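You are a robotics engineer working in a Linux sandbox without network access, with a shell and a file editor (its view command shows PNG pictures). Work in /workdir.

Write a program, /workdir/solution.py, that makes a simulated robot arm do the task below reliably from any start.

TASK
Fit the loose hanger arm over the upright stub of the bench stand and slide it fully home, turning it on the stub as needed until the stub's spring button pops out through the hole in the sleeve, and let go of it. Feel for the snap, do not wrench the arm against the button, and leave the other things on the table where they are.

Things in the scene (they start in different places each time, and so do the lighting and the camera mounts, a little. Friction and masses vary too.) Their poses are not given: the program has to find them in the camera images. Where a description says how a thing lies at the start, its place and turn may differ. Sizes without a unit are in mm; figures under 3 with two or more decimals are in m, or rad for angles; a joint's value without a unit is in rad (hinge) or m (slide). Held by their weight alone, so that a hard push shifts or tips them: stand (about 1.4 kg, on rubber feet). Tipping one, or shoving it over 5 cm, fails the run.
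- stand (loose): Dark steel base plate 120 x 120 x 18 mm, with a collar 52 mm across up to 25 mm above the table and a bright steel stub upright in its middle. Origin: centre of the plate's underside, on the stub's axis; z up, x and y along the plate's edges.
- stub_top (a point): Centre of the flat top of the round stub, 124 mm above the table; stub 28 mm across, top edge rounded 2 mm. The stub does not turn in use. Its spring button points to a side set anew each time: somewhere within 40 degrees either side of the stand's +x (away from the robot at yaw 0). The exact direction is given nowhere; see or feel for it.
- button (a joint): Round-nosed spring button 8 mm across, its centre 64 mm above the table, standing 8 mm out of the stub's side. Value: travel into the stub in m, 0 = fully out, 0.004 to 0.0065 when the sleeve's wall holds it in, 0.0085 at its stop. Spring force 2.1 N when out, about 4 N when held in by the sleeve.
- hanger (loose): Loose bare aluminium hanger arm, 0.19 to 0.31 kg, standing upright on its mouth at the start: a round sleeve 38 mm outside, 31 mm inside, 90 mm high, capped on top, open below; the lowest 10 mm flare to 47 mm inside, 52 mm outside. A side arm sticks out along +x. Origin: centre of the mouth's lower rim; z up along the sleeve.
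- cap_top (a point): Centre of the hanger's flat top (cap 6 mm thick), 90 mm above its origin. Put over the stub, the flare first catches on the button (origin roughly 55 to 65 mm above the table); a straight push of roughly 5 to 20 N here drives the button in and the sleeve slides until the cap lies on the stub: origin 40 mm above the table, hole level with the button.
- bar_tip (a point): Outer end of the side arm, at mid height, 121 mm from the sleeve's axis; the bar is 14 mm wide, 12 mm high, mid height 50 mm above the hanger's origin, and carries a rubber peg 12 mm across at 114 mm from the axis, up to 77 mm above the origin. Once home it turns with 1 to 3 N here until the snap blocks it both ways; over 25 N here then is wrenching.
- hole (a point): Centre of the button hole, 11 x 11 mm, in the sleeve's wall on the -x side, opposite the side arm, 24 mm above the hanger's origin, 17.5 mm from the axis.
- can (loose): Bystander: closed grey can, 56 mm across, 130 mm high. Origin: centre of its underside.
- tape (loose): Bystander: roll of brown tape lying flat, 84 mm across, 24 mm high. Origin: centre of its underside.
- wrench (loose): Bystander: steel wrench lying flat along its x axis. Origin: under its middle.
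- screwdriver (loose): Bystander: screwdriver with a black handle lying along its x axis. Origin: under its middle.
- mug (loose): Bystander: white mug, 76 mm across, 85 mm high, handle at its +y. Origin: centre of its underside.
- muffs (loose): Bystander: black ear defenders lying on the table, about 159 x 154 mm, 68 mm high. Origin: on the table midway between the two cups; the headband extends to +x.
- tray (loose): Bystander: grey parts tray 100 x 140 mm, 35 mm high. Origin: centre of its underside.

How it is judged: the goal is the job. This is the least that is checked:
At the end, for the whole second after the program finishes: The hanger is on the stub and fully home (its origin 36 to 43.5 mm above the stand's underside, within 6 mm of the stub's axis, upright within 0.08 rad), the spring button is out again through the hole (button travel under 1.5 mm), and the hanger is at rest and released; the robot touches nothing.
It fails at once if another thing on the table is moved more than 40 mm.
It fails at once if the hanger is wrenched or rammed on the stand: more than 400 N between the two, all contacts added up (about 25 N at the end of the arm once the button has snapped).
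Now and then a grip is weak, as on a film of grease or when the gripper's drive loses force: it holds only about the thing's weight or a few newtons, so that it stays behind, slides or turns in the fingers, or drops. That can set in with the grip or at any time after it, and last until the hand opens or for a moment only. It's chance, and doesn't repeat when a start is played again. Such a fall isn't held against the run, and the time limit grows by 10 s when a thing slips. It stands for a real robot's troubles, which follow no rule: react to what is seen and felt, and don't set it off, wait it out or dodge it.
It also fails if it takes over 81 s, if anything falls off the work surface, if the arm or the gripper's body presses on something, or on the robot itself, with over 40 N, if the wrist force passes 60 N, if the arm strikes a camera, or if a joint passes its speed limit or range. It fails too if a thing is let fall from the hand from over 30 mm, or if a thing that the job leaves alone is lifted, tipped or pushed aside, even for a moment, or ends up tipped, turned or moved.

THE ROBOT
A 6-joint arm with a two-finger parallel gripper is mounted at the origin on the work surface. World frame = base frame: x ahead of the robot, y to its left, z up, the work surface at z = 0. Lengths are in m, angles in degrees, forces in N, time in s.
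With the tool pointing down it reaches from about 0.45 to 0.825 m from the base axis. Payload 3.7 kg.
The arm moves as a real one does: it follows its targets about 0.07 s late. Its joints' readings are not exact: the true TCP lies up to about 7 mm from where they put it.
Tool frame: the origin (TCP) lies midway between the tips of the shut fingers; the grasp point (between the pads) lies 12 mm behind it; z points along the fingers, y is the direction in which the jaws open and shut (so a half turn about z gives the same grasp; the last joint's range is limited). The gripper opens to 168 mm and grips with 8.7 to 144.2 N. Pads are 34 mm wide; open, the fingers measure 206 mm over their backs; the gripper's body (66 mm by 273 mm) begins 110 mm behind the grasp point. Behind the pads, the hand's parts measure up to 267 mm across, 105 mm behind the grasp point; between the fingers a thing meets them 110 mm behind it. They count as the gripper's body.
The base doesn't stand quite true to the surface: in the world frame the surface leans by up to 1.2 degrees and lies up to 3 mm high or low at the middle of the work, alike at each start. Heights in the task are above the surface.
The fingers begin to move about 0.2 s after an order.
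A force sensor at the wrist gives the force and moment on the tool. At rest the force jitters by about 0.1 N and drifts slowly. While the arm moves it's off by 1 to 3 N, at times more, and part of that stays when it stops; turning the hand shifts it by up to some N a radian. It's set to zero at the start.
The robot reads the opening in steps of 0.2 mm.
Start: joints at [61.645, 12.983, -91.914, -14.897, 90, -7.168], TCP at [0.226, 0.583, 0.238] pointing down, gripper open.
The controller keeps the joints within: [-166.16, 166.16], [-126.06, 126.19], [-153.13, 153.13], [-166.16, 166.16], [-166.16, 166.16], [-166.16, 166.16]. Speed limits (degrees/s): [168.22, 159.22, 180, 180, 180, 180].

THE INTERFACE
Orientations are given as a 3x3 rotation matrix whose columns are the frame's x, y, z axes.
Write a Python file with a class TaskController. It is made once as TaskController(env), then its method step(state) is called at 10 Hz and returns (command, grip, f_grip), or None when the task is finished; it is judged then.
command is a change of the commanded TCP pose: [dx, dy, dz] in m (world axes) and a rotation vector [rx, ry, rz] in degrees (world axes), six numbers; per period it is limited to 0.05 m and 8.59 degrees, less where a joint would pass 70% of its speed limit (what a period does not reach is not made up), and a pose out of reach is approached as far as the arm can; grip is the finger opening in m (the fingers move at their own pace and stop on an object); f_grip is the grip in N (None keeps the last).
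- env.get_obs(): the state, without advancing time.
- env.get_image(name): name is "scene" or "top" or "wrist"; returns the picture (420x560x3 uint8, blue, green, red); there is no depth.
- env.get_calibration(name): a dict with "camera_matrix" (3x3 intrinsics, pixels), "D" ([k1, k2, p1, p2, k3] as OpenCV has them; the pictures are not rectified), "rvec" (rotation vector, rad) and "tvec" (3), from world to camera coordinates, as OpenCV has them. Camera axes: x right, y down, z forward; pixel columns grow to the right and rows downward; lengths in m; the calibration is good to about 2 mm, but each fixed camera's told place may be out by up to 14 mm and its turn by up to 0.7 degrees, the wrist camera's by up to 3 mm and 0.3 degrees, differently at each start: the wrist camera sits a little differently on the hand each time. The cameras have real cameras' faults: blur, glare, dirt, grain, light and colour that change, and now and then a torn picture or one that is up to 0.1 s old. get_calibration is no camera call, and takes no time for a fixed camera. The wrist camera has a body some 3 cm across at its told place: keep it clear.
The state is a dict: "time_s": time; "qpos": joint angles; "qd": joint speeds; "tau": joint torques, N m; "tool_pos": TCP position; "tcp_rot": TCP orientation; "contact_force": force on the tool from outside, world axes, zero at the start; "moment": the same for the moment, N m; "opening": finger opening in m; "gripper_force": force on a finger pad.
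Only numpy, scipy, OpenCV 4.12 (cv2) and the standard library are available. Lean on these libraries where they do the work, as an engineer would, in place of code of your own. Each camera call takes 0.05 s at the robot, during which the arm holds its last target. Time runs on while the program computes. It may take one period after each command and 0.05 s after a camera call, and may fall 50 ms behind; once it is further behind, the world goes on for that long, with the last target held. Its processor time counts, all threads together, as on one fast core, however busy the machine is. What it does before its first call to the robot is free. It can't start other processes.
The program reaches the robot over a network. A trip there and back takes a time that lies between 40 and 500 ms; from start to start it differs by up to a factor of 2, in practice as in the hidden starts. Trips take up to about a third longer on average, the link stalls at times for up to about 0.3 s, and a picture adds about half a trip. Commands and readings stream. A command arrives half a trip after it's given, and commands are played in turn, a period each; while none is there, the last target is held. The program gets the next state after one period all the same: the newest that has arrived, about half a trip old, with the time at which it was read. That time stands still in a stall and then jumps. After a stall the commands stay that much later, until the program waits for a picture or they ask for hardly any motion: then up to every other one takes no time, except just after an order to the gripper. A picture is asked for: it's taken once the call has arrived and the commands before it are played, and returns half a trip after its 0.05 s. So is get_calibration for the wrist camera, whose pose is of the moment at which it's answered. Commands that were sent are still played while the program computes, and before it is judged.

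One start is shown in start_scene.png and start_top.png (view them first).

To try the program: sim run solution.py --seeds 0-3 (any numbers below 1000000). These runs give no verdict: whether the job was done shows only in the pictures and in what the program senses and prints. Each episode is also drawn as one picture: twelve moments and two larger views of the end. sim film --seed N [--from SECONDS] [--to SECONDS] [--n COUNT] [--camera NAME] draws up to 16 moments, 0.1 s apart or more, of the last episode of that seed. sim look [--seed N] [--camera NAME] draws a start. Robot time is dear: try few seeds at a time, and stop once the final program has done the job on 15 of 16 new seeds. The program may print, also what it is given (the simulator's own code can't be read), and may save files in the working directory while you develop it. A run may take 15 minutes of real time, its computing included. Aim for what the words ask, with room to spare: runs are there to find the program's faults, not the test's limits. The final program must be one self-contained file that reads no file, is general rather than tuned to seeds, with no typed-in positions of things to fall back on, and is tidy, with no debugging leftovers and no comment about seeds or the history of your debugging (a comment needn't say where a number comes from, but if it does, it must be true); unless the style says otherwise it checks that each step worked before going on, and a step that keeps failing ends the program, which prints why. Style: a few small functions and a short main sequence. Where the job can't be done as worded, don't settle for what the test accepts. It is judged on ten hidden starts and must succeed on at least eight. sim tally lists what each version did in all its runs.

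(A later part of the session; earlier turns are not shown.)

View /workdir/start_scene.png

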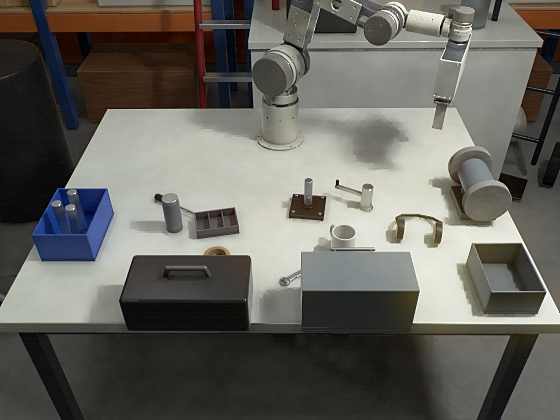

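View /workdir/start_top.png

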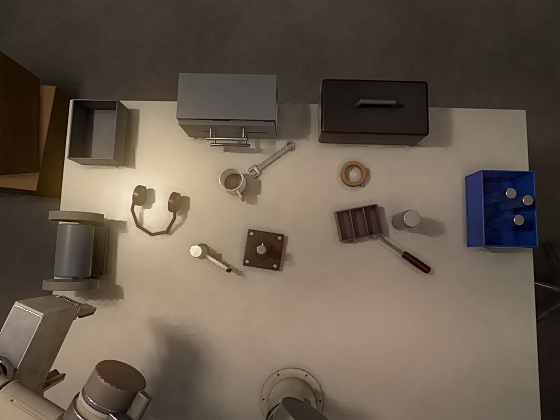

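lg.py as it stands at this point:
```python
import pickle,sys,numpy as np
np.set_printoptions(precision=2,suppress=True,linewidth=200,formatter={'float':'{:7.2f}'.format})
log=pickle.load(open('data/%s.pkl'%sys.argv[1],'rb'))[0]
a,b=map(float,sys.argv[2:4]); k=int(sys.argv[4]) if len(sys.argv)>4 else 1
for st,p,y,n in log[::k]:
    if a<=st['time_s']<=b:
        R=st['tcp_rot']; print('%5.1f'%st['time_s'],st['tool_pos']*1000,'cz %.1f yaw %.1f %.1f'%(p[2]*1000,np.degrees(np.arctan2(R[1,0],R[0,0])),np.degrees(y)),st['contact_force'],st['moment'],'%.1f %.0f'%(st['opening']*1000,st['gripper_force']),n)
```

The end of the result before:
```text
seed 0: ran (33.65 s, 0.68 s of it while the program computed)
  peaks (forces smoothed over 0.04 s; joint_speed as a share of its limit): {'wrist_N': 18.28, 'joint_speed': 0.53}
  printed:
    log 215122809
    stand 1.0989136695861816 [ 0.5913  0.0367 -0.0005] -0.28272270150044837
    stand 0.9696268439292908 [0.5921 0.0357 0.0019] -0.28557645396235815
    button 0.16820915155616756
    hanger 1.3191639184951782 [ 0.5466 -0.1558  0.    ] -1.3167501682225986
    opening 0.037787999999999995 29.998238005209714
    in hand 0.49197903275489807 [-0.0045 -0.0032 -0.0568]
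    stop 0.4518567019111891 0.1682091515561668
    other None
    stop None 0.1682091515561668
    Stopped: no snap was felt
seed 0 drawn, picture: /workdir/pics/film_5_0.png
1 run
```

```bash
cd /workdir; python3 lg.py 215122809 9 40
```

View /workdir/pics/film_5_0.png

```text
  9.0 [ 546.71 -155.29  115.46] cz 103.0 yaw 104.6 104.6 [  -2.05   -0.17    0.02] [  -0.03    0.11    0.01] 69.9 0 grasp
  9.1 [ 548.60 -156.12  115.67] cz 97.0 yaw 104.6 104.6 [  -1.47   -0.40    2.57] [  -0.04    0.01   -0.01] 69.9 0 grasp
  9.2 [ 548.43 -156.05  109.27] cz 91.0 yaw 104.6 104.6 [  -2.13   -0.04    0.10] [  -0.01    0.07   -0.02] 69.9 0 grasp
  9.3 [ 546.86 -155.41  100.55] cz 85.0 yaw 104.6 104.6 [  -1.82   -0.00   -0.92] [   0.00    0.11   -0.01] 69.9 0 grasp
  9.4 [ 546.59 -155.29   93.92] cz 79.0 yaw 104.6 104.6 [  -2.37    0.01    0.06] [  -0.02    0.11   -0.02] 69.9 0 grasp
  9.5 [ 546.80 -155.38   88.32] cz 73.0 yaw 104.6 104.6 [  -1.69   -0.28   -0.18] [  -0.03    0.07    0.00] 69.9 0 grasp
  9.6 [ 546.24 -155.14   83.49] cz 67.0 yaw 104.6 104.6 [  -2.33   -0.05   -0.79] [   0.02    0.16    0.01] 69.9 0 grasp
  9.7 [ 547.43 -155.66   80.10] cz 61.0 yaw 104.6 104.6 [  -1.67   -0.35    0.82] [  -0.04    0.06    0.00] 69.9 0 grasp
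  9.8 [ 547.15 -155.54   73.69] cz 55.0 yaw 104.6 104.6 [  -1.90    0.06    0.27] [  -0.01    0.09   -0.00] 69.9 0 grasp
  9.9 [ 546.69 -155.33   66.86] cz 49.0 yaw 104.6 104.6 [  -2.67    0.02   -0.38] [  -0.03    0.10    0.01] 69.9 0 grasp
 10.0 [ 546.67 -155.32   60.76] cz 48.0 yaw 104.6 104.6 [  -2.11    0.73   -0.73] [  -0.03    0.09   -0.01] 69.9 0 grasp
 10.1 [ 546.77 -155.37   54.94] cz 48.0 yaw 104.6 104.6 [  -1.41    0.08   -0.53] [  -0.02    0.06    0.01] 69.9 0 grasp/set_fingers
 10.2 [ 546.46 -155.24   49.08] cz 48.0 yaw 104.6 104.6 [  -2.32    0.00   -0.81] [  -0.05    0.05   -0.00] 69.9 0 grasp/set_fingers
 10.3 [ 545.73 -154.91   46.65] cz 48.0 yaw 104.6 104.6 [  -2.20   -0.08   -1.12] [  -0.01    0.13    0.01] 69.9 0 grasp/set_fingers
 10.4 [ 546.30 -155.17   47.64] cz 48.0 yaw 104.6 104.6 [  -1.90   -0.15   -0.09] [  -0.03    0.08   -0.00] 69.9 0 grasp/set_fingers
 10.5 [ 546.67 -155.32   48.49] cz 48.0 yaw 104.6 104.6 [  -1.97   -0.02   -0.01] [  -0.03    0.08    0.00] 64.7 0 grasp/set_fingers
 10.6 [ 546.73 -155.35   48.65] cz 48.0 yaw 104.6 104.6 [  -2.03   -0.07    0.02] [  -0.03    0.08    0.00] 50.6 0 grasp/set_fingers
 10.7 [ 546.72 -155.42   48.66] cz 49.0 yaw 104.6 104.6 [  -3.11   -0.45    0.76] [   0.04    0.35   -0.02] 37.8 30 lift/move
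 10.8 [ 546.72 -155.43   48.67] cz 52.0 yaw 104.6 104.6 [  -2.77    0.47    1.27] [   0.13    0.30   -0.01] 37.8 30 lift/move
 10.9 [ 546.73 -155.44   48.72] cz 56.0 yaw 104.6 104.6 [  -2.62   -0.01   -1.07] [   0.03    0.27   -0.01] 37.8 30 lift/move
 11.0 [ 546.15 -155.19   49.06] cz 59.0 yaw 104.6 104.6 [  -2.22   -0.21   -3.82] [   0.02    0.11    0.02] 37.8 30 lift/move
 11.1 [ 545.91 -155.08   51.69] cz 60.0 yaw 104.6 104.6 [  -2.45   -0.44   -3.73] [   0.01    0.13    0.01] 37.8 30 lift/move
 11.2 [ 546.66 -155.41   56.63] cz 60.0 yaw 104.6 104.6 [  -2.33    0.31   -2.90] [   0.02    0.10    0.01] 37.8 30 lift/move/settle
 11.3 [ 547.39 -155.74   60.72] cz 60.0 yaw 104.6 104.6 [  -2.47   -0.25   -2.49] [   0.01    0.10   -0.01] 37.8 30 lift/move/settle
 11.4 [ 547.40 -155.74   61.75] cz 60.0 yaw 104.6 104.6 [  -1.99    0.09   -2.82] [   0.01    0.09   -0.00] 37.8 30 lift/move/settle
 11.5 [ 547.15 -155.63   61.40] cz 60.0 yaw 104.6 104.6 [  -2.20   -0.12   -2.81] [   0.03    0.10    0.01] 37.8 30 lift/move/settle
 11.6 [ 546.96 -155.55   60.93] cz 64.5 yaw 104.6 104.6 [  -2.30   -0.10   -2.80] [   0.02    0.10    0.01] 37.8 30 lift/move
 11.7 [ 546.86 -155.50   60.66] cz 78.1 yaw 104.6 104.6 [  -1.84   -0.05   -3.15] [   0.03    0.11   -0.00] 37.8 30 lift/move
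 11.8 [ 546.42 -155.31   60.43] cz 100.8 yaw 104.6 104.6 [  -1.80   -0.41   -4.04] [  -0.02    0.04    0.01] 37.8 30 lift/move
 11.9 [ 544.72 -154.56   62.90] cz 128.0 yaw 104.6 104.6 [  -1.28   -0.35   -6.16] [   0.03    0.08    0.00] 37.8 30 lift/move
 12.0 [ 544.06 -154.27   75.51] cz 155.2 yaw 104.6 104.6 [  -2.26   -0.48   -6.80] [   0.03    0.08    0.00] 37.8 30 lift/move
 12.1 [ 544.71 -154.56   98.99] cz 177.9 yaw 104.6 104.6 [  -2.16   -0.20   -5.32] [   0.01    0.10   -0.01] 37.8 30 lift/move
 12.2 [ 546.10 -155.17  128.62] cz 191.5 yaw 104.6 104.6 [  -2.32    0.07   -2.41] [   0.02    0.12    0.01] 37.8 30 lift/move
 12.3 [ 547.18 -155.64  157.85] cz 196.0 yaw 104.6 104.6 [  -1.95    0.25   -0.75] [   0.03    0.15    0.01] 37.8 30 lift/move
 12.4 [ 547.88 -155.95  181.50] cz 196.0 yaw 104.6 103.3 [  -2.48    0.52    0.04] [   0.06    0.14   -0.00] 37.8 30 move
 12.5 [ 548.22 -156.10  195.46] cz 196.1 yaw 104.6 99.7 [  -2.31    1.00    0.15] [   0.05    0.14    0.01] 37.8 30 move
 12.6 [ 547.65 -155.81  198.56] cz 196.2 yaw 104.4 93.6 [  -2.29   -0.62   -1.54] [  -0.07    0.10    0.02] 37.8 30 move
 12.7 [ 547.44 -153.58  196.98] cz 196.4 yaw 102.8 86.3 [  -2.71   -2.02   -2.90] [  -0.21    0.16    0.03] 37.8 30 move
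 12.8 [ 548.92 -146.44  196.06] cz 196.5 yaw 98.9 79.0 [  -2.89   -1.79   -2.76] [  -0.22    0.15    0.03] 37.8 30 move
 12.9 [ 551.84 -134.15  195.85] cz 196.6 yaw 92.9 71.7 [  -1.58   -1.09   -3.10] [  -0.08    0.09    0.02] 37.8 30 move
 13.0 [ 555.16 -118.93  195.74] cz 196.8 yaw 85.8 64.4 [  -0.67   -0.22   -2.69] [   0.02    0.01    0.00] 37.8 30 move
 13.1 [ 558.31 -103.50  195.61] cz 196.9 yaw 78.5 57.1 [  -0.85    0.05   -2.78] [   0.04    0.06   -0.01] 37.8 30 move
 13.2 [ 561.87  -88.69  195.83] cz 197.1 yaw 71.2 49.8 [  -0.30    0.32   -3.39] [   0.02    0.02    0.01] 37.8 30 move
 13.3 [ 565.11  -75.22  195.97] cz 197.2 yaw 64.5 42.5 [   0.52   -0.65   -3.09] [   0.02    0.01    0.01] 37.8 30 move
 13.4 [ 568.90  -59.30  196.09] cz 197.4 yaw 56.6 35.2 [  -0.04    0.18   -2.34] [   0.00   -0.01    0.00] 37.8 30 move
 13.5 [ 572.42  -44.59  196.23] cz 197.5 yaw 49.3 27.9 [   0.59    0.83   -3.97] [   0.00   -0.04   -0.01] 37.8 30 move
 13.6 [ 575.94  -29.88  196.37] cz 197.7 yaw 42.0 20.6 [   0.47   -0.59   -3.78] [  -0.03   -0.06   -0.02] 37.8 30 move
 13.7 [ 579.46  -15.17  196.51] cz 197.8 yaw 34.7 14.5 [   1.08   -0.64   -2.78] [  -0.03   -0.09   -0.01] 37.8 30 move
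 13.8 [ 582.97   -0.46  196.65] cz 197.8 yaw 27.4 10.9 [   0.81   -1.92   -2.91] [  -0.03   -0.07   -0.03] 37.8 30 move
 13.9 [ 586.43   14.08  196.75] cz 197.9 yaw 20.3 9.6 [   1.34   -1.18   -2.90] [   0.04   -0.11   -0.02] 37.8 30 move
 14.0 [ 589.24   26.48  196.65] cz 197.9 yaw 14.6 9.6 [   1.99    0.31   -2.58] [   0.17   -0.16   -0.05] 37.8 30 move/settle
 14.1 [ 590.87   34.12  196.43] cz 197.9 yaw 11.1 9.6 [   2.47   -0.06   -3.20] [   0.16   -0.16   -0.06] 37.8 30 move/settle
 14.2 [ 591.44   36.56  196.41] cz 197.9 yaw 9.9 9.6 [   2.03   -0.99   -3.17] [   0.06   -0.12   -0.03] 37.8 30 move/settle
 14.3 [ 591.63   36.43  196.66] cz 197.9 yaw 9.7 9.6 [   2.11   -1.86   -3.21] [  -0.07   -0.13   -0.02] 37.8 30 move/settle
 14.4 [ 591.82   36.11  197.10] cz 197.9 yaw 9.7 9.6 [   2.25   -2.33   -3.50] [  -0.09   -0.11   -0.01] 37.8 30 move/settle
 14.5 [ 592.06   35.97  197.72] cz 196.7 yaw 9.6 9.6 [   2.39   -2.05   -2.76] [  -0.08   -0.10   -0.02] 37.8 30 move
 14.9 [ 592.28   35.95  198.29] cz 194.3 yaw 9.6 9.6 [   2.13   -2.11   -3.27] [  -0.10   -0.10   -0.02] 37.8 30 move
 15.0 [ 592.53   35.93  198.29] cz 191.8 yaw 9.6 9.6 [   1.70   -1.84   -2.95] [  -0.06   -0.04   -0.02] 37.8 30 move
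 15.1 [ 594.12   36.29  197.23] cz 190.6 yaw 9.5 9.6 [   1.99   -2.14   -2.05] [  -0.13   -0.11   -0.03] 37.8 30 move
 15.2 [ 595.45   37.60  193.89] cz 190.6 yaw 9.6 9.6 [   1.79   -1.95   -3.29] [  -0.09   -0.10   -0.01] 37.8 30 move/settle
 15.3 [ 596.12   38.86  190.75] cz 190.6 yaw 9.6 9.6 [   2.18   -1.85   -3.86] [  -0.06   -0.10   -0.02] 37.8 30 move/settle
 15.4 [ 596.43   39.32  190.02] cz 190.6 yaw 9.6 9.6 [   2.23   -2.06   -3.20] [  -0.07   -0.09   -0.04] 37.8 30 move/settle
 15.5 [ 596.65   39.32  190.39] cz 190.6 yaw 9.6 9.6 [   2.34   -1.83   -2.95] [  -0.07   -0.10   -0.03] 37.8 30 push_home/rest_wrench
 15.6 [ 596.75   39.31  190.81] cz 190.6 yaw 9.6 9.6 [   2.10   -2.44   -3.06] [  -0.10   -0.09   -0.02] 37.8 30 push_home/rest_wrench
 15.7 [ 596.81   39.30  191.06] cz 190.6 yaw 9.6 9.6 [   2.60   -2.26   -3.21] [  -0.08   -0.11   -0.02] 37.8 30 push_home/rest_wrench
 15.8 [ 596.83   39.30  191.15] cz 188.1 yaw 9.6 9.6 [   2.74   -1.93   -3.09] [  -0.07   -0.12   -0.03] 37.8 30 push_home
 15.9 [ 596.83   39.30  191.16] cz 185.6 yaw 9.6 9.6 [   2.47   -1.99   -3.21] [  -0.09   -0.11   -0.03] 37.8 30 push_home
 16.0 [ 597.82   39.24  191.70] cz 183.2 yaw 9.6 9.6 [   2.76   -1.70   -2.18] [  -0.07   -0.15   -0.02] 37.8 30 push_home
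 16.1 [ 598.08   39.22  190.00] cz 180.8 yaw 9.6 9.6 [   2.33   -2.16   -2.39] [  -0.08   -0.12   -0.04] 37.8 30 push_home
 16.1 [ 597.25   39.28  186.12] cz 179.6 yaw 9.6 9.6 [   2.34   -1.95   -3.70] [  -0.07   -0.08   -0.02] 37.8 30 push_home
 16.3 [ 596.92   39.30  182.72] cz 178.4 yaw 9.6 9.6 [   2.22   -1.98   -3.01] [  -0.09   -0.10   -0.02] 37.8 30 push_home
 16.4 [ 596.73   39.31  180.49] cz 177.2 yaw 9.6 9.6 [   2.03   -2.09   -3.34] [  -0.09   -0.07   -0.02] 37.8 30 push_home
 16.4 [ 596.73   39.31  179.98] cz 176.0 yaw 9.6 9.6 [   1.69   -2.14   -3.28] [  -0.07   -0.09   -0.02] 37.8 30 push_home
 16.6 [ 596.98   39.29  178.65] cz 174.8 yaw 9.6 9.6 [   2.34   -1.92   -3.01] [  -0.07   -0.12   -0.02] 37.8 30 push_home
 16.7 [ 596.92   39.30  177.39] cz 173.6 yaw 9.6 9.6 [   2.12   -1.78   -2.98] [  -0.09   -0.09   -0.02] 37.8 30 push_home
 16.8 [ 596.85   39.35  176.05] cz 172.4 yaw 9.6 9.6 [   2.11   -1.53   -3.21] [  -0.07   -0.09   -0.02] 37.8 30 push_home
 16.9 [ 596.83   39.35  174.79] cz 171.2 yaw 9.6 9.6 [   2.48   -1.91   -2.95] [  -0.07   -0.09   -0.02] 37.8 30 push_home
 16.9 [ 596.83   39.35  173.69] cz 170.0 yaw 9.6 9.6 [   2.40   -2.37   -3.16] [  -0.10   -0.10   -0.02] 37.8 30 push_home
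 17.1 [ 596.83   39.35  172.39] cz 168.9 yaw 9.6 9.6 [   2.47   -1.92   -2.58] [  -0.08   -0.11   -0.02] 37.8 30 push_home
 17.2 [ 596.84   39.33  171.22] cz 167.8 yaw 9.6 9.6 [   1.20   -2.52   -1.38] [  -0.34    0.22   -0.02] 37.8 30 push_home
 17.3 [ 596.89   39.28  170.14] cz 165.6 yaw 9.6 9.6 [  -0.10   -3.84    0.53] [  -0.71    0.72   -0.03] 37.8 30 push_home
 17.4 [ 596.92   39.04  169.11] cz 163.7 yaw 9.6 9.6 [  -1.55   -5.06    2.36] [  -1.07    1.17   -0.03] 37.8 30 push_home
 17.5 [ 597.10   38.83  167.89] cz 161.9 yaw 9.6 9.6 [  -1.90   -5.88    3.67] [  -1.32    1.29    0.00] 37.8 30 push_home
 17.6 [ 597.07   38.56  165.89] cz 160.2 yaw 9.6 9.6 [  -2.01   -6.67    4.28] [  -1.71    1.25   -0.01] 37.8 30 push_home
 17.7 [ 597.58   38.36  164.70] cz 158.8 yaw 9.6 9.6 [  -0.92   -6.33    7.61] [  -1.59    0.94    0.01] 37.8 30 push_home
 17.8 [ 596.24   38.20  161.72] cz 156.3 yaw 9.6 9.6 [  -0.05   -5.40   -2.69] [  -1.27    0.45   -0.01] 37.8 30 push_home
 17.9 [ 595.89   38.22  159.63] cz 153.9 yaw 9.6 9.6 [   1.04   -5.11   -2.69] [  -1.24    0.31   -0.02] 37.8 30 push_home
 17.9 [ 596.10   38.16  158.39] cz 151.6 yaw 9.6 9.6 [   0.50   -5.59   -1.28] [  -1.38    0.50   -0.01] 37.8 30 push_home
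 18.1 [ 596.03   38.12  155.79] cz 149.2 yaw 9.6 9.6 [   0.26   -6.16   -1.92] [  -1.46    0.56   -0.01] 37.8 30 push_home
 18.2 [ 595.85   38.11  153.08] cz 146.8 yaw 9.6 9.6 [   0.13   -6.50   -2.30] [  -1.53    0.56   -0.01] 37.8 30 push_home
 18.3 [ 595.80   38.04  150.71] cz 144.4 yaw 9.6 9.6 [  -0.21   -6.63   -1.90] [  -1.47    0.61   -0.01] 37.8 30 push_home
 18.4 [ 595.73   37.98  148.35] cz 142.1 yaw 9.6 9.6 [  -0.20   -6.53   -1.51] [  -1.44    0.67   -0.02] 37.8 30 push_home
 18.5 [ 595.65   37.92  145.98] cz 139.7 yaw 9.6 9.6 [  -0.15   -6.39   -1.63] [  -1.39    0.65   -0.02] 37.8 30 push_home
 18.6 [ 595.57   37.85  143.66] cz 137.4 yaw 9.6 9.6 [  -0.65   -6.07   -1.51] [  -1.35    0.65   -0.01] 37.8 30 push_home
 18.7 [ 595.52   37.78  141.39] cz 135.0 yaw 9.6 9.6 [  -0.26   -5.64   -2.37] [  -1.27    0.68   -0.03] 37.8 30 push_home
 18.8 [ 595.43   37.72  139.07] cz 132.6 yaw 9.6 9.6 [  -0.45   -5.44   -1.88] [  -1.17    0.68   -0.01] 37.8 30 push_home
 18.9 [ 595.35   37.65  136.73] cz 130.2 yaw 9.6 9.6 [  -0.16   -5.00   -2.00] [  -1.09    0.68   -0.02] 37.8 30 push_home
 19.0 [ 595.26   37.58  134.31] cz 127.8 yaw 9.6 9.6 [   0.11   -5.12   -2.11] [  -1.00    0.64   -0.03] 37.8 30 push_home
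 19.1 [ 595.18   37.52  131.93] cz 125.4 yaw 9.6 9.6 [  -0.04   -4.98   -2.09] [  -0.90    0.61   -0.02] 37.8 30 push_home
 19.2 [ 595.12   37.44  129.57] cz 123.1 yaw 9.6 9.6 [  -0.45   -4.40   -2.05] [  -0.81    0.61   -0.02] 37.8 30 push_home
 19.3 [ 595.06   37.36  127.17] cz 121.9 yaw 9.6 9.6 [  -0.37   -4.10   -2.38] [  -0.76    0.57   -0.03] 37.8 30 push_home
 19.4 [ 594.99   37.28  124.78] cz 120.7 yaw 9.6 9.6 [  -0.64   -4.51   -3.13] [  -0.71    0.57   -0.01] 37.8 30 push_home
 19.5 [ 594.77   37.29  122.66] cz 119.5 yaw 9.6 9.6 [   0.83   -3.12   -2.90] [  -0.48    0.28   -0.02] 37.8 30 push_home
 19.6 [ 594.82   37.25  121.71] cz 118.4 yaw 9.6 9.6 [   0.83   -3.42   -2.14] [  -0.55    0.45   -0.04] 37.8 30 push_home
 19.7 [ 594.87   37.16  120.83] cz 117.2 yaw 9.6 9.6 [  -0.02   -3.06   -1.94] [  -0.57    0.52   -0.02] 37.8 30 push_home
 19.8 [ 594.85   37.14  119.64] cz 116.1 yaw 9.6 9.6 [  -0.01   -3.66   -2.24] [  -0.59    0.52   -0.03] 37.8 30 push_home
 19.9 [ 594.78   37.13  118.36] cz 114.9 yaw 9.6 9.6 [   0.03   -3.80   -2.37] [  -0.58    0.51   -0.02] 37.8 30 push_home
 20.0 [ 594.76   37.10  117.20] cz 113.8 yaw 9.6 9.6 [   0.01   -3.62   -1.47] [  -0.57    0.48   -0.02] 37.8 30 push_home
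 20.1 [ 594.87   36.94  116.23] cz 112.7 yaw 9.6 9.6 [  -0.26   -3.72   -0.25] [  -0.58    0.54   -0.02] 37.8 30 push_home
 20.2 [ 594.91   36.83  115.22] cz 111.7 yaw 9.6 9.6 [  -0.57   -3.91    0.77] [  -0.60    0.57   -0.03] 37.8 30 push_home
 20.3 [ 594.86   36.81  114.12] cz 110.7 yaw 9.6 9.6 [  -0.07   -3.59    0.80] [  -0.52    0.41   -0.02] 37.8 30 push_home
 20.4 [ 594.81   36.80  113.07] cz 109.7 yaw 9.6 9.6 [   0.39   -3.60    0.84] [  -0.45    0.19   -0.03] 37.8 30 push_home
 20.5 [ 594.77   36.78  112.09] cz 108.7 yaw 9.6 9.6 [   1.31   -3.31    1.04] [  -0.39    0.00   -0.02] 37.8 30 push_home
 20.6 [ 594.73   36.77  111.10] cz 107.7 yaw 9.6 9.6 [   1.97   -3.13    1.40] [  -0.36   -0.15   -0.03] 37.8 30 push_home
 20.7 [ 594.70   36.76  110.07] cz 106.8 yaw 9.6 9.6 [   2.36   -2.98    1.42] [  -0.31   -0.27   -0.04] 37.8 30 push_home
 20.8 [ 594.68   36.75  109.05] cz 105.8 yaw 9.6 9.6 [   2.33   -2.87    2.01] [  -0.29   -0.33   -0.01] 37.8 30 push_home
 20.9 [ 594.58   36.77  107.97] cz 104.8 yaw 9.6 9.6 [   3.59   -2.70    0.47] [  -0.18   -0.68   -0.04] 37.8 30 push_home
 21.0 [ 594.46   36.78  106.84] cz 103.7 yaw 9.6 9.6 [   4.92   -2.05   -1.08] [  -0.08   -1.03   -0.02] 37.8 30 push_home
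 21.1 [ 594.39   36.79  105.77] cz 103.1 yaw 9.6 9.6 [   5.16   -2.05   -1.90] [  -0.01   -1.17   -0.03] 37.8 30 push_home
 21.2 [ 594.37   36.79  104.71] cz 102.6 yaw 9.6 9.6 [   5.23   -1.95   -1.87] [  -0.03   -1.11   -0.03] 37.8 30 push_home
 21.3 [ 594.32   36.80  103.72] cz 102.0 yaw 9.6 9.6 [   5.59   -1.78   -2.05] [   0.00   -1.18   -0.03] 37.8 30 push_home
 21.4 [ 594.37   36.78  103.21] cz 101.4 yaw 9.6 9.6 [   4.39   -1.88   -1.45] [  -0.08   -0.92   -0.02] 37.8 30 push_home
 21.5 [ 594.43   36.77  102.75] cz 100.9 yaw 9.6 9.6 [   3.47   -1.99   -1.74] [  -0.19   -0.69   -0.03] 37.8 30 push_home
 21.6 [ 594.44   36.75  102.16] cz 100.3 yaw 9.6 9.6 [   3.24   -2.31   -1.84] [  -0.23   -0.59   -0.03] 37.8 30 push_home
 21.7 [ 594.45   36.72  101.59] cz 99.7 yaw 9.6 9.6 [   3.07   -2.27   -2.05] [  -0.22   -0.54   -0.02] 37.8 30 push_home
 21.8 [ 594.46   36.70  101.04] cz 99.2 yaw 9.6 9.6 [   2.89   -2.21   -1.55] [  -0.24   -0.47   -0.03] 37.8 30 push_home
 21.9 [ 594.47   36.67  100.48] cz 98.6 yaw 9.6 9.6 [   2.68   -2.81   -1.42] [  -0.27   -0.38   -0.02] 37.8 30 push_home
 22.0 [ 594.48   36.66   99.91] cz 98.1 yaw 9.6 9.6 [   2.42   -2.43   -1.42] [  -0.28   -0.33   -0.04] 37.8 30 push_home
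 22.1 [ 594.47   36.65   99.34] cz 97.5 yaw 9.6 9.6 [   1.97   -2.75   -1.29] [  -0.30   -0.26   -0.03] 37.8 30 push_home
 22.2 [ 594.46   36.65   98.77] cz 96.9 yaw 9.6 9.6 [   1.75   -2.84   -1.85] [  -0.33   -0.24   -0.03] 37.8 30 push_home
 22.3 [ 594.44   36.65   98.19] cz 96.4 yaw 9.6 9.6 [   1.83   -2.90   -2.25] [  -0.34   -0.22   -0.03] 37.8 30 push_home
 22.4 [ 594.42   36.65   97.60] cz 95.8 yaw 9.6 9.6 [   1.78   -2.62   -2.40] [  -0.35   -0.20   -0.01] 37.8 30 push_home
 22.5 [ 594.38   36.65   96.98] cz 95.2 yaw 9.6 9.6 [   2.03   -2.62   -3.38] [  -0.33   -0.22   -0.03] 37.8 30 push_home
 22.6 [ 594.30   36.66   96.31] cz 94.6 yaw 9.6 9.6 [   2.25   -2.92   -4.72] [  -0.25   -0.24   -0.02] 37.8 30 push_home
 22.7 [ 593.81   36.71   95.22] cz 94.0 yaw 9.6 9.6 [   1.61   -2.09   -7.99] [  -0.10    0.04   -0.02] 37.8 30 push_home
 22.8 [ 593.98   36.68   94.74] cz 93.4 yaw 9.6 9.6 [  -0.64   -2.78   -5.00] [  -0.35    0.67   -0.02] 37.8 30 push_home
 22.9 [ 594.24   36.61   94.51] cz 92.8 yaw 9.6 9.6 [  -2.18   -3.08   -3.05] [  -0.46    1.14   -0.03] 37.8 30 push_home
 23.0 [ 594.40   36.52   94.19] cz 92.2 yaw 9.6 9.6 [  -3.71   -3.51   -1.65] [  -0.56    1.39   -0.02] 37.8 30 push_home
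 23.1 [ 594.35   36.49   93.66] cz 91.7 yaw 9.6 9.6 [  -3.05   -3.97   -1.55] [  -0.53    1.21   -0.01] 37.8 30 push_home
 23.2 [ 594.25   36.43   93.15] cz 91.1 yaw 9.6 9.6 [  -1.77   -3.20   -2.02] [  -0.40    0.90   -0.01] 37.8 30 push_home
 23.3 [ 594.16   36.39   92.72] cz 90.5 yaw 9.6 9.6 [  -0.56   -2.61   -2.07] [  -0.27    0.57   -0.02] 37.8 30 push_home
 23.4 [ 594.34   36.37   92.53] cz 90.1 yaw 9.6 9.6 [  -1.66   -2.08    2.85] [  -0.11    0.86   -0.01] 37.8 30 push_home
 23.5 [ 594.56   36.41   92.37] cz 90.2 yaw 9.6 10.4 [  -4.40   -2.08    9.06] [  -0.04    1.49   -0.00] 37.8 30 feel_snap/turn_until_blocked
 23.6 [ 594.80   36.41   92.27] cz 90.4 yaw 9.6 11.2 [  -7.33   -2.07   14.16] [   0.01    2.30    0.01] 37.8 30 feel_snap/turn_until_blocked
 23.7 [ 594.83   36.41   92.22] cz 90.7 yaw 10.0 12.0 [  -6.76   -2.89   15.75] [  -0.08    2.02   -0.07] 37.8 30 feel_snap/turn_until_blocked
 23.8 [ 594.72   36.36   92.24] cz 91.0 yaw 10.8 12.8 [  -3.08   -2.77   14.40] [  -0.15    1.14   -0.06] 37.8 30 feel_snap/turn_until_blocked
 23.9 [ 594.33   36.29   92.39] cz 91.1 yaw 11.6 13.6 [   2.63   -2.76    7.73] [  -0.21   -0.26   -0.07] 37.8 30 feel_snap/turn_until_blocked
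 24.0 [ 593.94   36.31   92.50] cz 91.1 yaw 12.4 14.4 [   4.03   -1.82    3.94] [  -0.09   -0.51   -0.04] 37.8 30 feel_snap/turn_until_blocked
 24.1 [ 593.63   36.35   92.48] cz 91.2 yaw 13.2 15.2 [   3.92   -2.06    4.76] [  -0.09   -0.62   -0.05] 37.8 30 feel_snap/turn_until_blocked
 24.1 [ 593.63   36.35   92.48] cz 91.2 yaw 13.2 16.0 [   3.92   -2.06    4.76] [  -0.09   -0.62   -0.05] 37.8 30 feel_snap/turn_until_blocked
 24.1 [ 593.63   36.35   92.48] cz 91.3 yaw 13.2 16.8 [   3.92   -2.06    4.76] [  -0.09   -0.62   -0.05] 37.8 30 feel_snap/turn_until_blocked
 24.4 [ 593.43   36.38   92.49] cz 91.4 yaw 14.4 17.6 [   4.19   -2.21    4.97] [  -0.09   -0.63   -0.03] 37.8 30 feel_snap/turn_until_blocked
 24.5 [ 593.42   36.38   92.48] cz 91.4 yaw 14.8 18.4 [   3.51   -2.45    5.30] [  -0.12   -0.60   -0.05] 37.8 30 feel_snap/turn_until_blocked
 24.6 [ 593.38   36.38   92.49] cz 91.5 yaw 15.6 19.2 [   3.87   -1.76    5.02] [  -0.13   -0.65   -0.06] 37.8 30 feel_snap/turn_until_blocked
 24.6 [ 593.27   36.39   92.49] cz 91.6 yaw 16.4 20.0 [   4.47   -2.08    5.25] [  -0.19   -0.93   -0.05] 37.8 30 feel_snap/turn_until_blocked
 24.8 [ 593.06   36.37   92.48] cz 91.6 yaw 17.2 20.8 [   5.74   -2.60    4.05] [  -0.39   -1.39   -0.09] 37.8 30 feel_snap/turn_until_blocked
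 24.9 [ 592.88   36.30   92.47] cz 91.6 yaw 18.0 21.6 [   8.00   -3.41    3.23] [  -0.60   -1.85   -0.13] 37.8 30 feel_snap/turn_until_blocked
 25.0 [ 592.82   36.21   92.48] cz 91.6 yaw 18.8 22.4 [   8.34   -4.08    1.85] [  -0.83   -2.09   -0.18] 37.8 30 feel_snap/turn_until_blocked
 25.1 [ 592.77   36.08   92.47] cz 91.6 yaw 19.6 23.2 [   8.84   -4.58    1.61] [  -0.89   -2.17   -0.20] 37.8 30 feel_snap/turn_until_blocked
 25.2 [ 592.71   35.95   92.45] cz 91.6 yaw 20.4 24.0 [   8.70   -4.99    1.86] [  -1.00   -2.19   -0.25] 37.8 30 feel_snap/turn_until_blocked
 25.3 [ 592.66   35.79   92.42] cz 91.6 yaw 21.2 24.8 [   8.72   -5.45    2.40] [  -1.13   -2.18   -0.25] 37.8 30 feel_snap/turn_until_blocked
 25.4 [ 592.62   35.64   92.39] cz 91.7 yaw 22.0 25.6 [   8.98   -5.31    2.85] [  -1.18   -2.29   -0.33] 37.8 30 feel_snap/turn_until_blocked
 25.5 [ 592.61   35.54   92.40] cz 91.6 yaw 22.7 26.4 [   7.65   -4.73    1.21] [  -1.00   -1.95   -0.40] 37.8 30 feel_snap/turn_until_blocked
 25.6 [ 592.70   35.48   92.39] cz 91.6 yaw 23.5 27.2 [   6.42   -5.33    2.19] [  -1.04   -1.58   -0.42] 37.8 30 feel_snap/turn_until_blocked
 25.7 [ 592.93   35.37   92.36] cz 91.7 yaw 24.3 28.0 [   5.64   -4.12    2.99] [  -0.78   -1.29   -0.48] 37.8 30 feel_snap/turn_until_blocked
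 25.8 [ 593.18   35.29   92.35] cz 91.7 yaw 25.1 28.8 [   3.96   -3.80    4.78] [  -0.60   -0.81   -0.56] 37.8 30 feel_snap/turn_until_blocked
 25.9 [ 593.47   35.28   92.31] cz 91.8 yaw 25.9 28.0 [   0.71   -4.23    7.76] [  -0.57    0.12   -0.68] 37.8 30 feel_snap/turn_until_blocked
 26.0 [ 593.70   35.32   92.30] cz 92.0 yaw 26.7 27.2 [   0.44   -3.57    8.82] [  -0.33    0.27   -0.73] 37.8 30 feel_snap/turn_until_blocked
 26.1 [ 593.82   35.47   92.31] cz 92.1 yaw 27.6 26.4 [   0.86   -2.82    8.05] [  -0.22    0.07   -0.76] 37.8 30 feel_snap/turn_until_blocked
 26.2 [ 593.88   35.58   92.32] cz 92.2 yaw 28.4 25.6 [   1.95   -2.76    6.20] [  -0.16   -0.13   -0.74] 37.8 30 feel_snap/turn_until_blocked
 26.3 [ 593.86   35.61   92.31] cz 92.3 yaw 28.4 24.8 [   1.47   -2.64    7.15] [  -0.16   -0.08   -0.64] 37.8 30 feel_snap/turn_until_blocked
 26.4 [ 593.80   35.62   92.29] cz 92.5 yaw 27.7 24.0 [  -0.40   -2.70    9.83] [  -0.08    0.46   -0.43] 37.8 30 feel_snap/turn_until_blocked
 26.5 [ 593.78   35.65   92.28] cz 92.6 yaw 26.9 23.2 [  -0.76   -2.36   10.77] [  -0.04    0.55   -0.32] 37.8 30 feel_snap/turn_until_blocked
 26.6 [ 593.77   35.69   92.29] cz 92.8 yaw 26.2 22.4 [  -0.21   -1.78   10.35] [  -0.02    0.41   -0.26] 37.8 30 feel_snap/turn_until_blocked
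 26.7 [ 593.75   35.73   92.28] cz 93.0 yaw 25.4 21.6 [  -0.13   -1.52   10.61] [   0.03    0.37   -0.20] 37.8 30 feel_snap/turn_until_blocked
 26.8 [ 593.70   35.77   92.30] cz 93.1 yaw 24.6 20.8 [   1.39   -2.13    8.07] [   0.03   -0.01   -0.14] 37.8 30 feel_snap/turn_until_blocked
 26.9 [ 593.57   35.81   92.34] cz 93.2 yaw 23.8 20.0 [   2.68   -1.73    5.06] [   0.02   -0.50   -0.12] 37.8 30 feel_snap/turn_until_blocked
 26.9 [ 593.49   35.84   92.36] cz 93.2 yaw 23.3 19.2 [   3.32   -1.37    3.81] [   0.04   -0.58   -0.09] 37.8 30 feel_snap/turn_until_blocked
 26.9 [ 593.49   35.84   92.36] cz 93.2 yaw 23.3 18.4 [   3.32   -1.37    3.81] [   0.04   -0.58   -0.09] 37.8 30 feel_snap/turn_until_blocked
 27.2 [ 593.07   35.99   92.50] cz 93.2 yaw 21.3 17.6 [   3.81    0.29   -2.75] [   0.53   -0.66   -0.07] 37.8 30 feel_snap/turn_until_blocked
 27.3 [ 593.04   36.04   92.61] cz 93.0 yaw 20.5 16.8 [   3.80    1.41   -3.82] [   0.75   -0.54   -0.04] 37.8 30 feel_snap/turn_until_blocked
 27.4 [ 593.10   36.04   92.79] cz 92.9 yaw 19.7 16.0 [   3.00    1.40   -3.64] [   0.85   -0.41   -0.01] 37.8 30 feel_snap/turn_until_blocked
 27.5 [ 593.25   36.03   93.05] cz 92.8 yaw 18.9 15.2 [   2.63    1.35   -3.16] [   0.81   -0.32   -0.03] 37.8 30 feel_snap/turn_until_blocked
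 27.6 [ 593.47   36.00   93.30] cz 92.7 yaw 18.1 14.4 [   2.33    1.15   -3.13] [   0.77   -0.18   -0.02] 37.8 30 feel_snap/turn_until_blocked
 27.7 [ 593.57   35.97   93.39] cz 92.6 yaw 17.2 13.6 [   2.14    1.73   -3.20] [   0.89   -0.13   -0.03] 37.8 30 feel_snap/turn_until_blocked
 27.8 [ 593.64   35.94   93.45] cz 92.5 yaw 16.4 12.8 [   1.97    1.96   -3.18] [   1.02   -0.10   -0.00] 37.8 30 feel_snap/turn_until_blocked
 27.9 [ 593.80   35.92   93.57] cz 92.4 yaw 15.6 12.0 [   1.60    2.35   -3.17] [   1.18    0.02   -0.02] 37.8 30 feel_snap/turn_until_blocked
 28.0 [ 593.97   35.95   93.68] cz 92.3 yaw 14.8 11.2 [   1.22    2.18   -3.05] [   1.21    0.13   -0.01] 37.8 30 feel_snap/turn_until_blocked
 28.1 [ 594.05   35.99   93.57] cz 92.2 yaw 14.0 10.4 [   1.73    1.99   -2.33] [   1.13    0.11   -0.01] 37.8 30 feel_snap/turn_until_blocked
 28.2 [ 594.07   36.03   93.37] cz 92.1 yaw 13.2 9.6 [   1.72    1.81   -2.75] [   1.02    0.10   -0.02] 37.8 30 feel_snap/turn_until_blocked
 28.3 [ 594.08   36.07   93.21] cz 92.1 yaw 12.4 8.8 [   1.25    1.41   -3.03] [   0.90    0.09   -0.01] 37.8 30 feel_snap/turn_until_blocked
 28.4 [ 594.13   36.12   93.14] cz 92.0 yaw 11.6 8.0 [   1.80    0.78   -2.67] [   0.72    0.10   -0.01] 37.8 30 feel_snap/turn_until_blocked
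 28.4 [ 594.16   36.15   93.12] cz 91.9 yaw 11.2 7.2 [   1.43    0.44   -2.65] [   0.62    0.07   -0.00] 37.8 30 feel_snap/turn_until_blocked
 28.4 [ 594.16   36.15   93.12] cz 91.8 yaw 11.2 6.4 [   1.43    0.44   -2.65] [   0.62    0.07   -0.00] 37.8 30 feel_snap/turn_until_blocked
 28.4 [ 594.16   36.15   93.12] cz 91.7 yaw 11.2 5.6 [   1.43    0.44   -2.65] [   0.62    0.07   -0.00] 37.8 30 feel_snap/turn_until_blocked
 28.8 [ 594.27   36.35   92.98] cz 91.6 yaw 8.4 4.8 [   2.32   -1.41   -2.72] [   0.00   -0.11   -0.03] 37.8 30 feel_snap/turn_until_blocked
 28.9 [ 594.05   36.43   92.71] cz 91.5 yaw 7.6 4.0 [   2.06   -1.66   -3.07] [  -0.03   -0.10   -0.03] 37.8 30 feel_snap/turn_until_blocked
 29.0 [ 593.94   36.53   92.53] cz 91.4 yaw 6.8 3.2 [   2.05   -1.70   -1.82] [   0.01   -0.03   -0.02] 37.8 30 feel_snap/turn_until_blocked
 29.1 [ 593.96   36.63   92.50] cz 91.4 yaw 6.0 2.4 [   1.91   -1.38   -1.17] [   0.09   -0.01   -0.02] 37.8 30 feel_snap/turn_until_blocked
 29.2 [ 593.98   36.80   92.47] cz 91.3 yaw 5.2 1.6 [   2.13   -2.14   -0.07] [   0.10    0.04   -0.01] 37.8 30 feel_snap/turn_until_blocked
 29.3 [ 594.03   36.95   92.43] cz 91.3 yaw 4.4 0.8 [   1.38   -1.44    0.88] [   0.19    0.09   -0.01] 37.8 30 feel_snap/turn_until_blocked
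 29.4 [ 594.09   37.09   92.39] cz 91.3 yaw 3.6 0.0 [   1.23   -1.28    2.52] [   0.32    0.16    0.01] 37.8 30 feel_snap/turn_until_blocked
 29.5 [ 594.13   37.22   92.36] cz 91.3 yaw 2.8 -0.8 [   0.90   -0.53    3.59] [   0.46    0.23    0.02] 37.8 30 feel_snap/turn_until_blocked
 29.6 [ 594.15   37.34   92.34] cz 91.4 yaw 2.1 -1.6 [   0.46    0.10    4.88] [   0.67    0.31    0.03] 37.8 30 feel_snap/turn_until_blocked
 29.7 [ 594.16   37.47   92.32] cz 91.5 yaw 1.3 -2.4 [   0.67    0.12    5.43] [   0.81    0.38    0.04] 37.8 30 feel_snap/turn_until_blocked
 29.8 [ 594.17   37.62   92.32] cz 91.6 yaw 0.5 -3.2 [   0.48    1.15    6.03] [   0.97    0.38    0.05] 37.8 30 feel_snap/turn_until_blocked
 29.9 [ 594.17   37.78   92.32] cz 91.6 yaw -0.3 -4.0 [   0.31    1.31    5.94] [   1.06    0.48    0.06] 37.8 30 feel_snap/turn_until_blocked
 30.0 [ 594.15   37.91   92.30] cz 91.7 yaw -1.1 -4.8 [  -0.42    1.41    6.98] [   1.16    0.63    0.07] 37.8 30 feel_snap/turn_until_blocked
 30.1 [ 594.13   38.04   92.28] cz 91.9 yaw -1.9 -5.6 [  -1.42    0.90    8.32] [   1.21    0.91    0.08] 37.8 30 feel_snap/turn_until_blocked
 30.1 [ 594.10   38.15   92.26] cz 92.0 yaw -2.7 -6.4 [  -2.45    0.96    9.71] [   1.28    1.14    0.14] 37.8 30 feel_snap/turn_until_blocked
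 30.1 [ 594.10   38.15   92.26] cz 92.2 yaw -2.7 -7.2 [  -2.45    0.96    9.71] [   1.28    1.14    0.14] 37.8 30 feel_snap/turn_until_blocked
 30.4 [ 594.02   38.40   92.24] cz 92.4 yaw -4.3 -8.0 [  -3.40    0.28   10.61] [   1.35    1.44    0.19] 37.8 30 feel_snap/turn_until_blocked
 30.5 [ 593.88   38.53   92.27] cz 92.5 yaw -5.1 -8.8 [  -1.84   -0.04    8.63] [   1.36    1.04    0.21] 37.8 30 feel_snap/turn_until_blocked
 30.6 [ 593.71   38.66   92.31] cz 92.6 yaw -5.9 -9.6 [  -0.03   -0.47    5.76] [   1.38    0.44    0.23] 37.8 30 feel_snap/turn_until_blocked
 30.7 [ 593.47   38.77   92.35] cz 92.6 yaw -6.7 -10.4 [   1.51   -0.50    4.52] [   1.41    0.08    0.27] 37.8 30 feel_snap/turn_until_blocked
 30.8 [ 593.05   38.79   92.42] cz 92.6 yaw -7.5 -11.2 [   3.64   -1.77    0.27] [   0.91   -0.60    0.28] 37.8 30 feel_snap/turn_until_blocked
 30.9 [ 592.50   38.46   92.42] cz 92.5 yaw -8.3 -12.0 [   3.70   -2.03   -0.78] [   0.91   -0.51    0.26] 37.8 30 feel_snap/turn_until_blocked
 31.0 [ 592.05   38.38   92.44] cz 92.5 yaw -9.1 -12.8 [   1.60   -1.76   -1.53] [   1.15   -0.13    0.30] 37.8 30 feel_snap/turn_until_blocked
 31.1 [ 591.94   38.41   92.49] cz 92.4 yaw -9.9 -13.6 [   1.09   -0.78   -2.38] [   1.43    0.09    0.34] 37.8 30 feel_snap/turn_until_blocked
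 31.2 [ 591.94   38.44   92.56] cz 92.3 yaw -10.7 -14.4 [   0.48   -0.44   -1.67] [   1.44    0.29    0.39] 37.8 30 feel_snap/turn_until_blocked
 31.3 [ 591.95   38.46   92.60] cz 92.3 yaw -11.5 -15.2 [  -0.25   -0.41   -1.42] [   1.48    0.51    0.41] 37.8 30 feel_snap/turn_until_blocked
 31.4 [ 591.95   38.40   92.61] cz 92.2 yaw -12.3 -16.0 [  -1.02   -0.58   -0.13] [   1.54    0.67    0.45] 37.8 30 feel_snap/turn_until_blocked
 31.5 [ 591.95   38.32   92.61] cz 92.2 yaw -13.1 -16.8 [  -1.70   -0.52    0.69] [   1.54    0.74    0.47] 37.8 30 feel_snap/turn_until_blocked
 31.6 [ 592.01   38.25   92.66] cz 92.2 yaw -13.9 -17.6 [  -1.89   -0.66   -0.07] [   1.53    0.86    0.47] 37.8 30 feel_snap/turn_until_blocked
 31.7 [ 592.12   38.14   92.74] cz 92.1 yaw -14.8 -18.4 [  -1.29   -0.67   -2.07] [   1.39    0.75    0.40] 37.8 30 feel_snap/turn_until_blocked
 31.8 [ 592.19   37.98   92.79] cz 92.0 yaw -15.6 -19.2 [  -0.92   -0.98   -3.28] [   1.17    0.61    0.34] 37.8 30 feel_snap/turn_until_blocked
 31.9 [ 592.19   37.92   92.76] cz 91.9 yaw -16.4 -20.0 [  -0.69   -1.74   -1.85] [   1.04    0.62    0.39] 37.8 30 feel_snap/turn_until_blocked
 32.0 [ 592.16   37.92   92.71] cz 91.8 yaw -17.2 -20.8 [  -0.92   -1.98   -0.50] [   1.03    0.64    0.43] 37.8 30 feel_snap/turn_until_blocked
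 32.1 [ 592.09   37.99   92.70] cz 91.8 yaw -18.0 -20.8 [  -0.96   -1.92    0.33] [   1.01    0.60    0.43] 37.8 30
```

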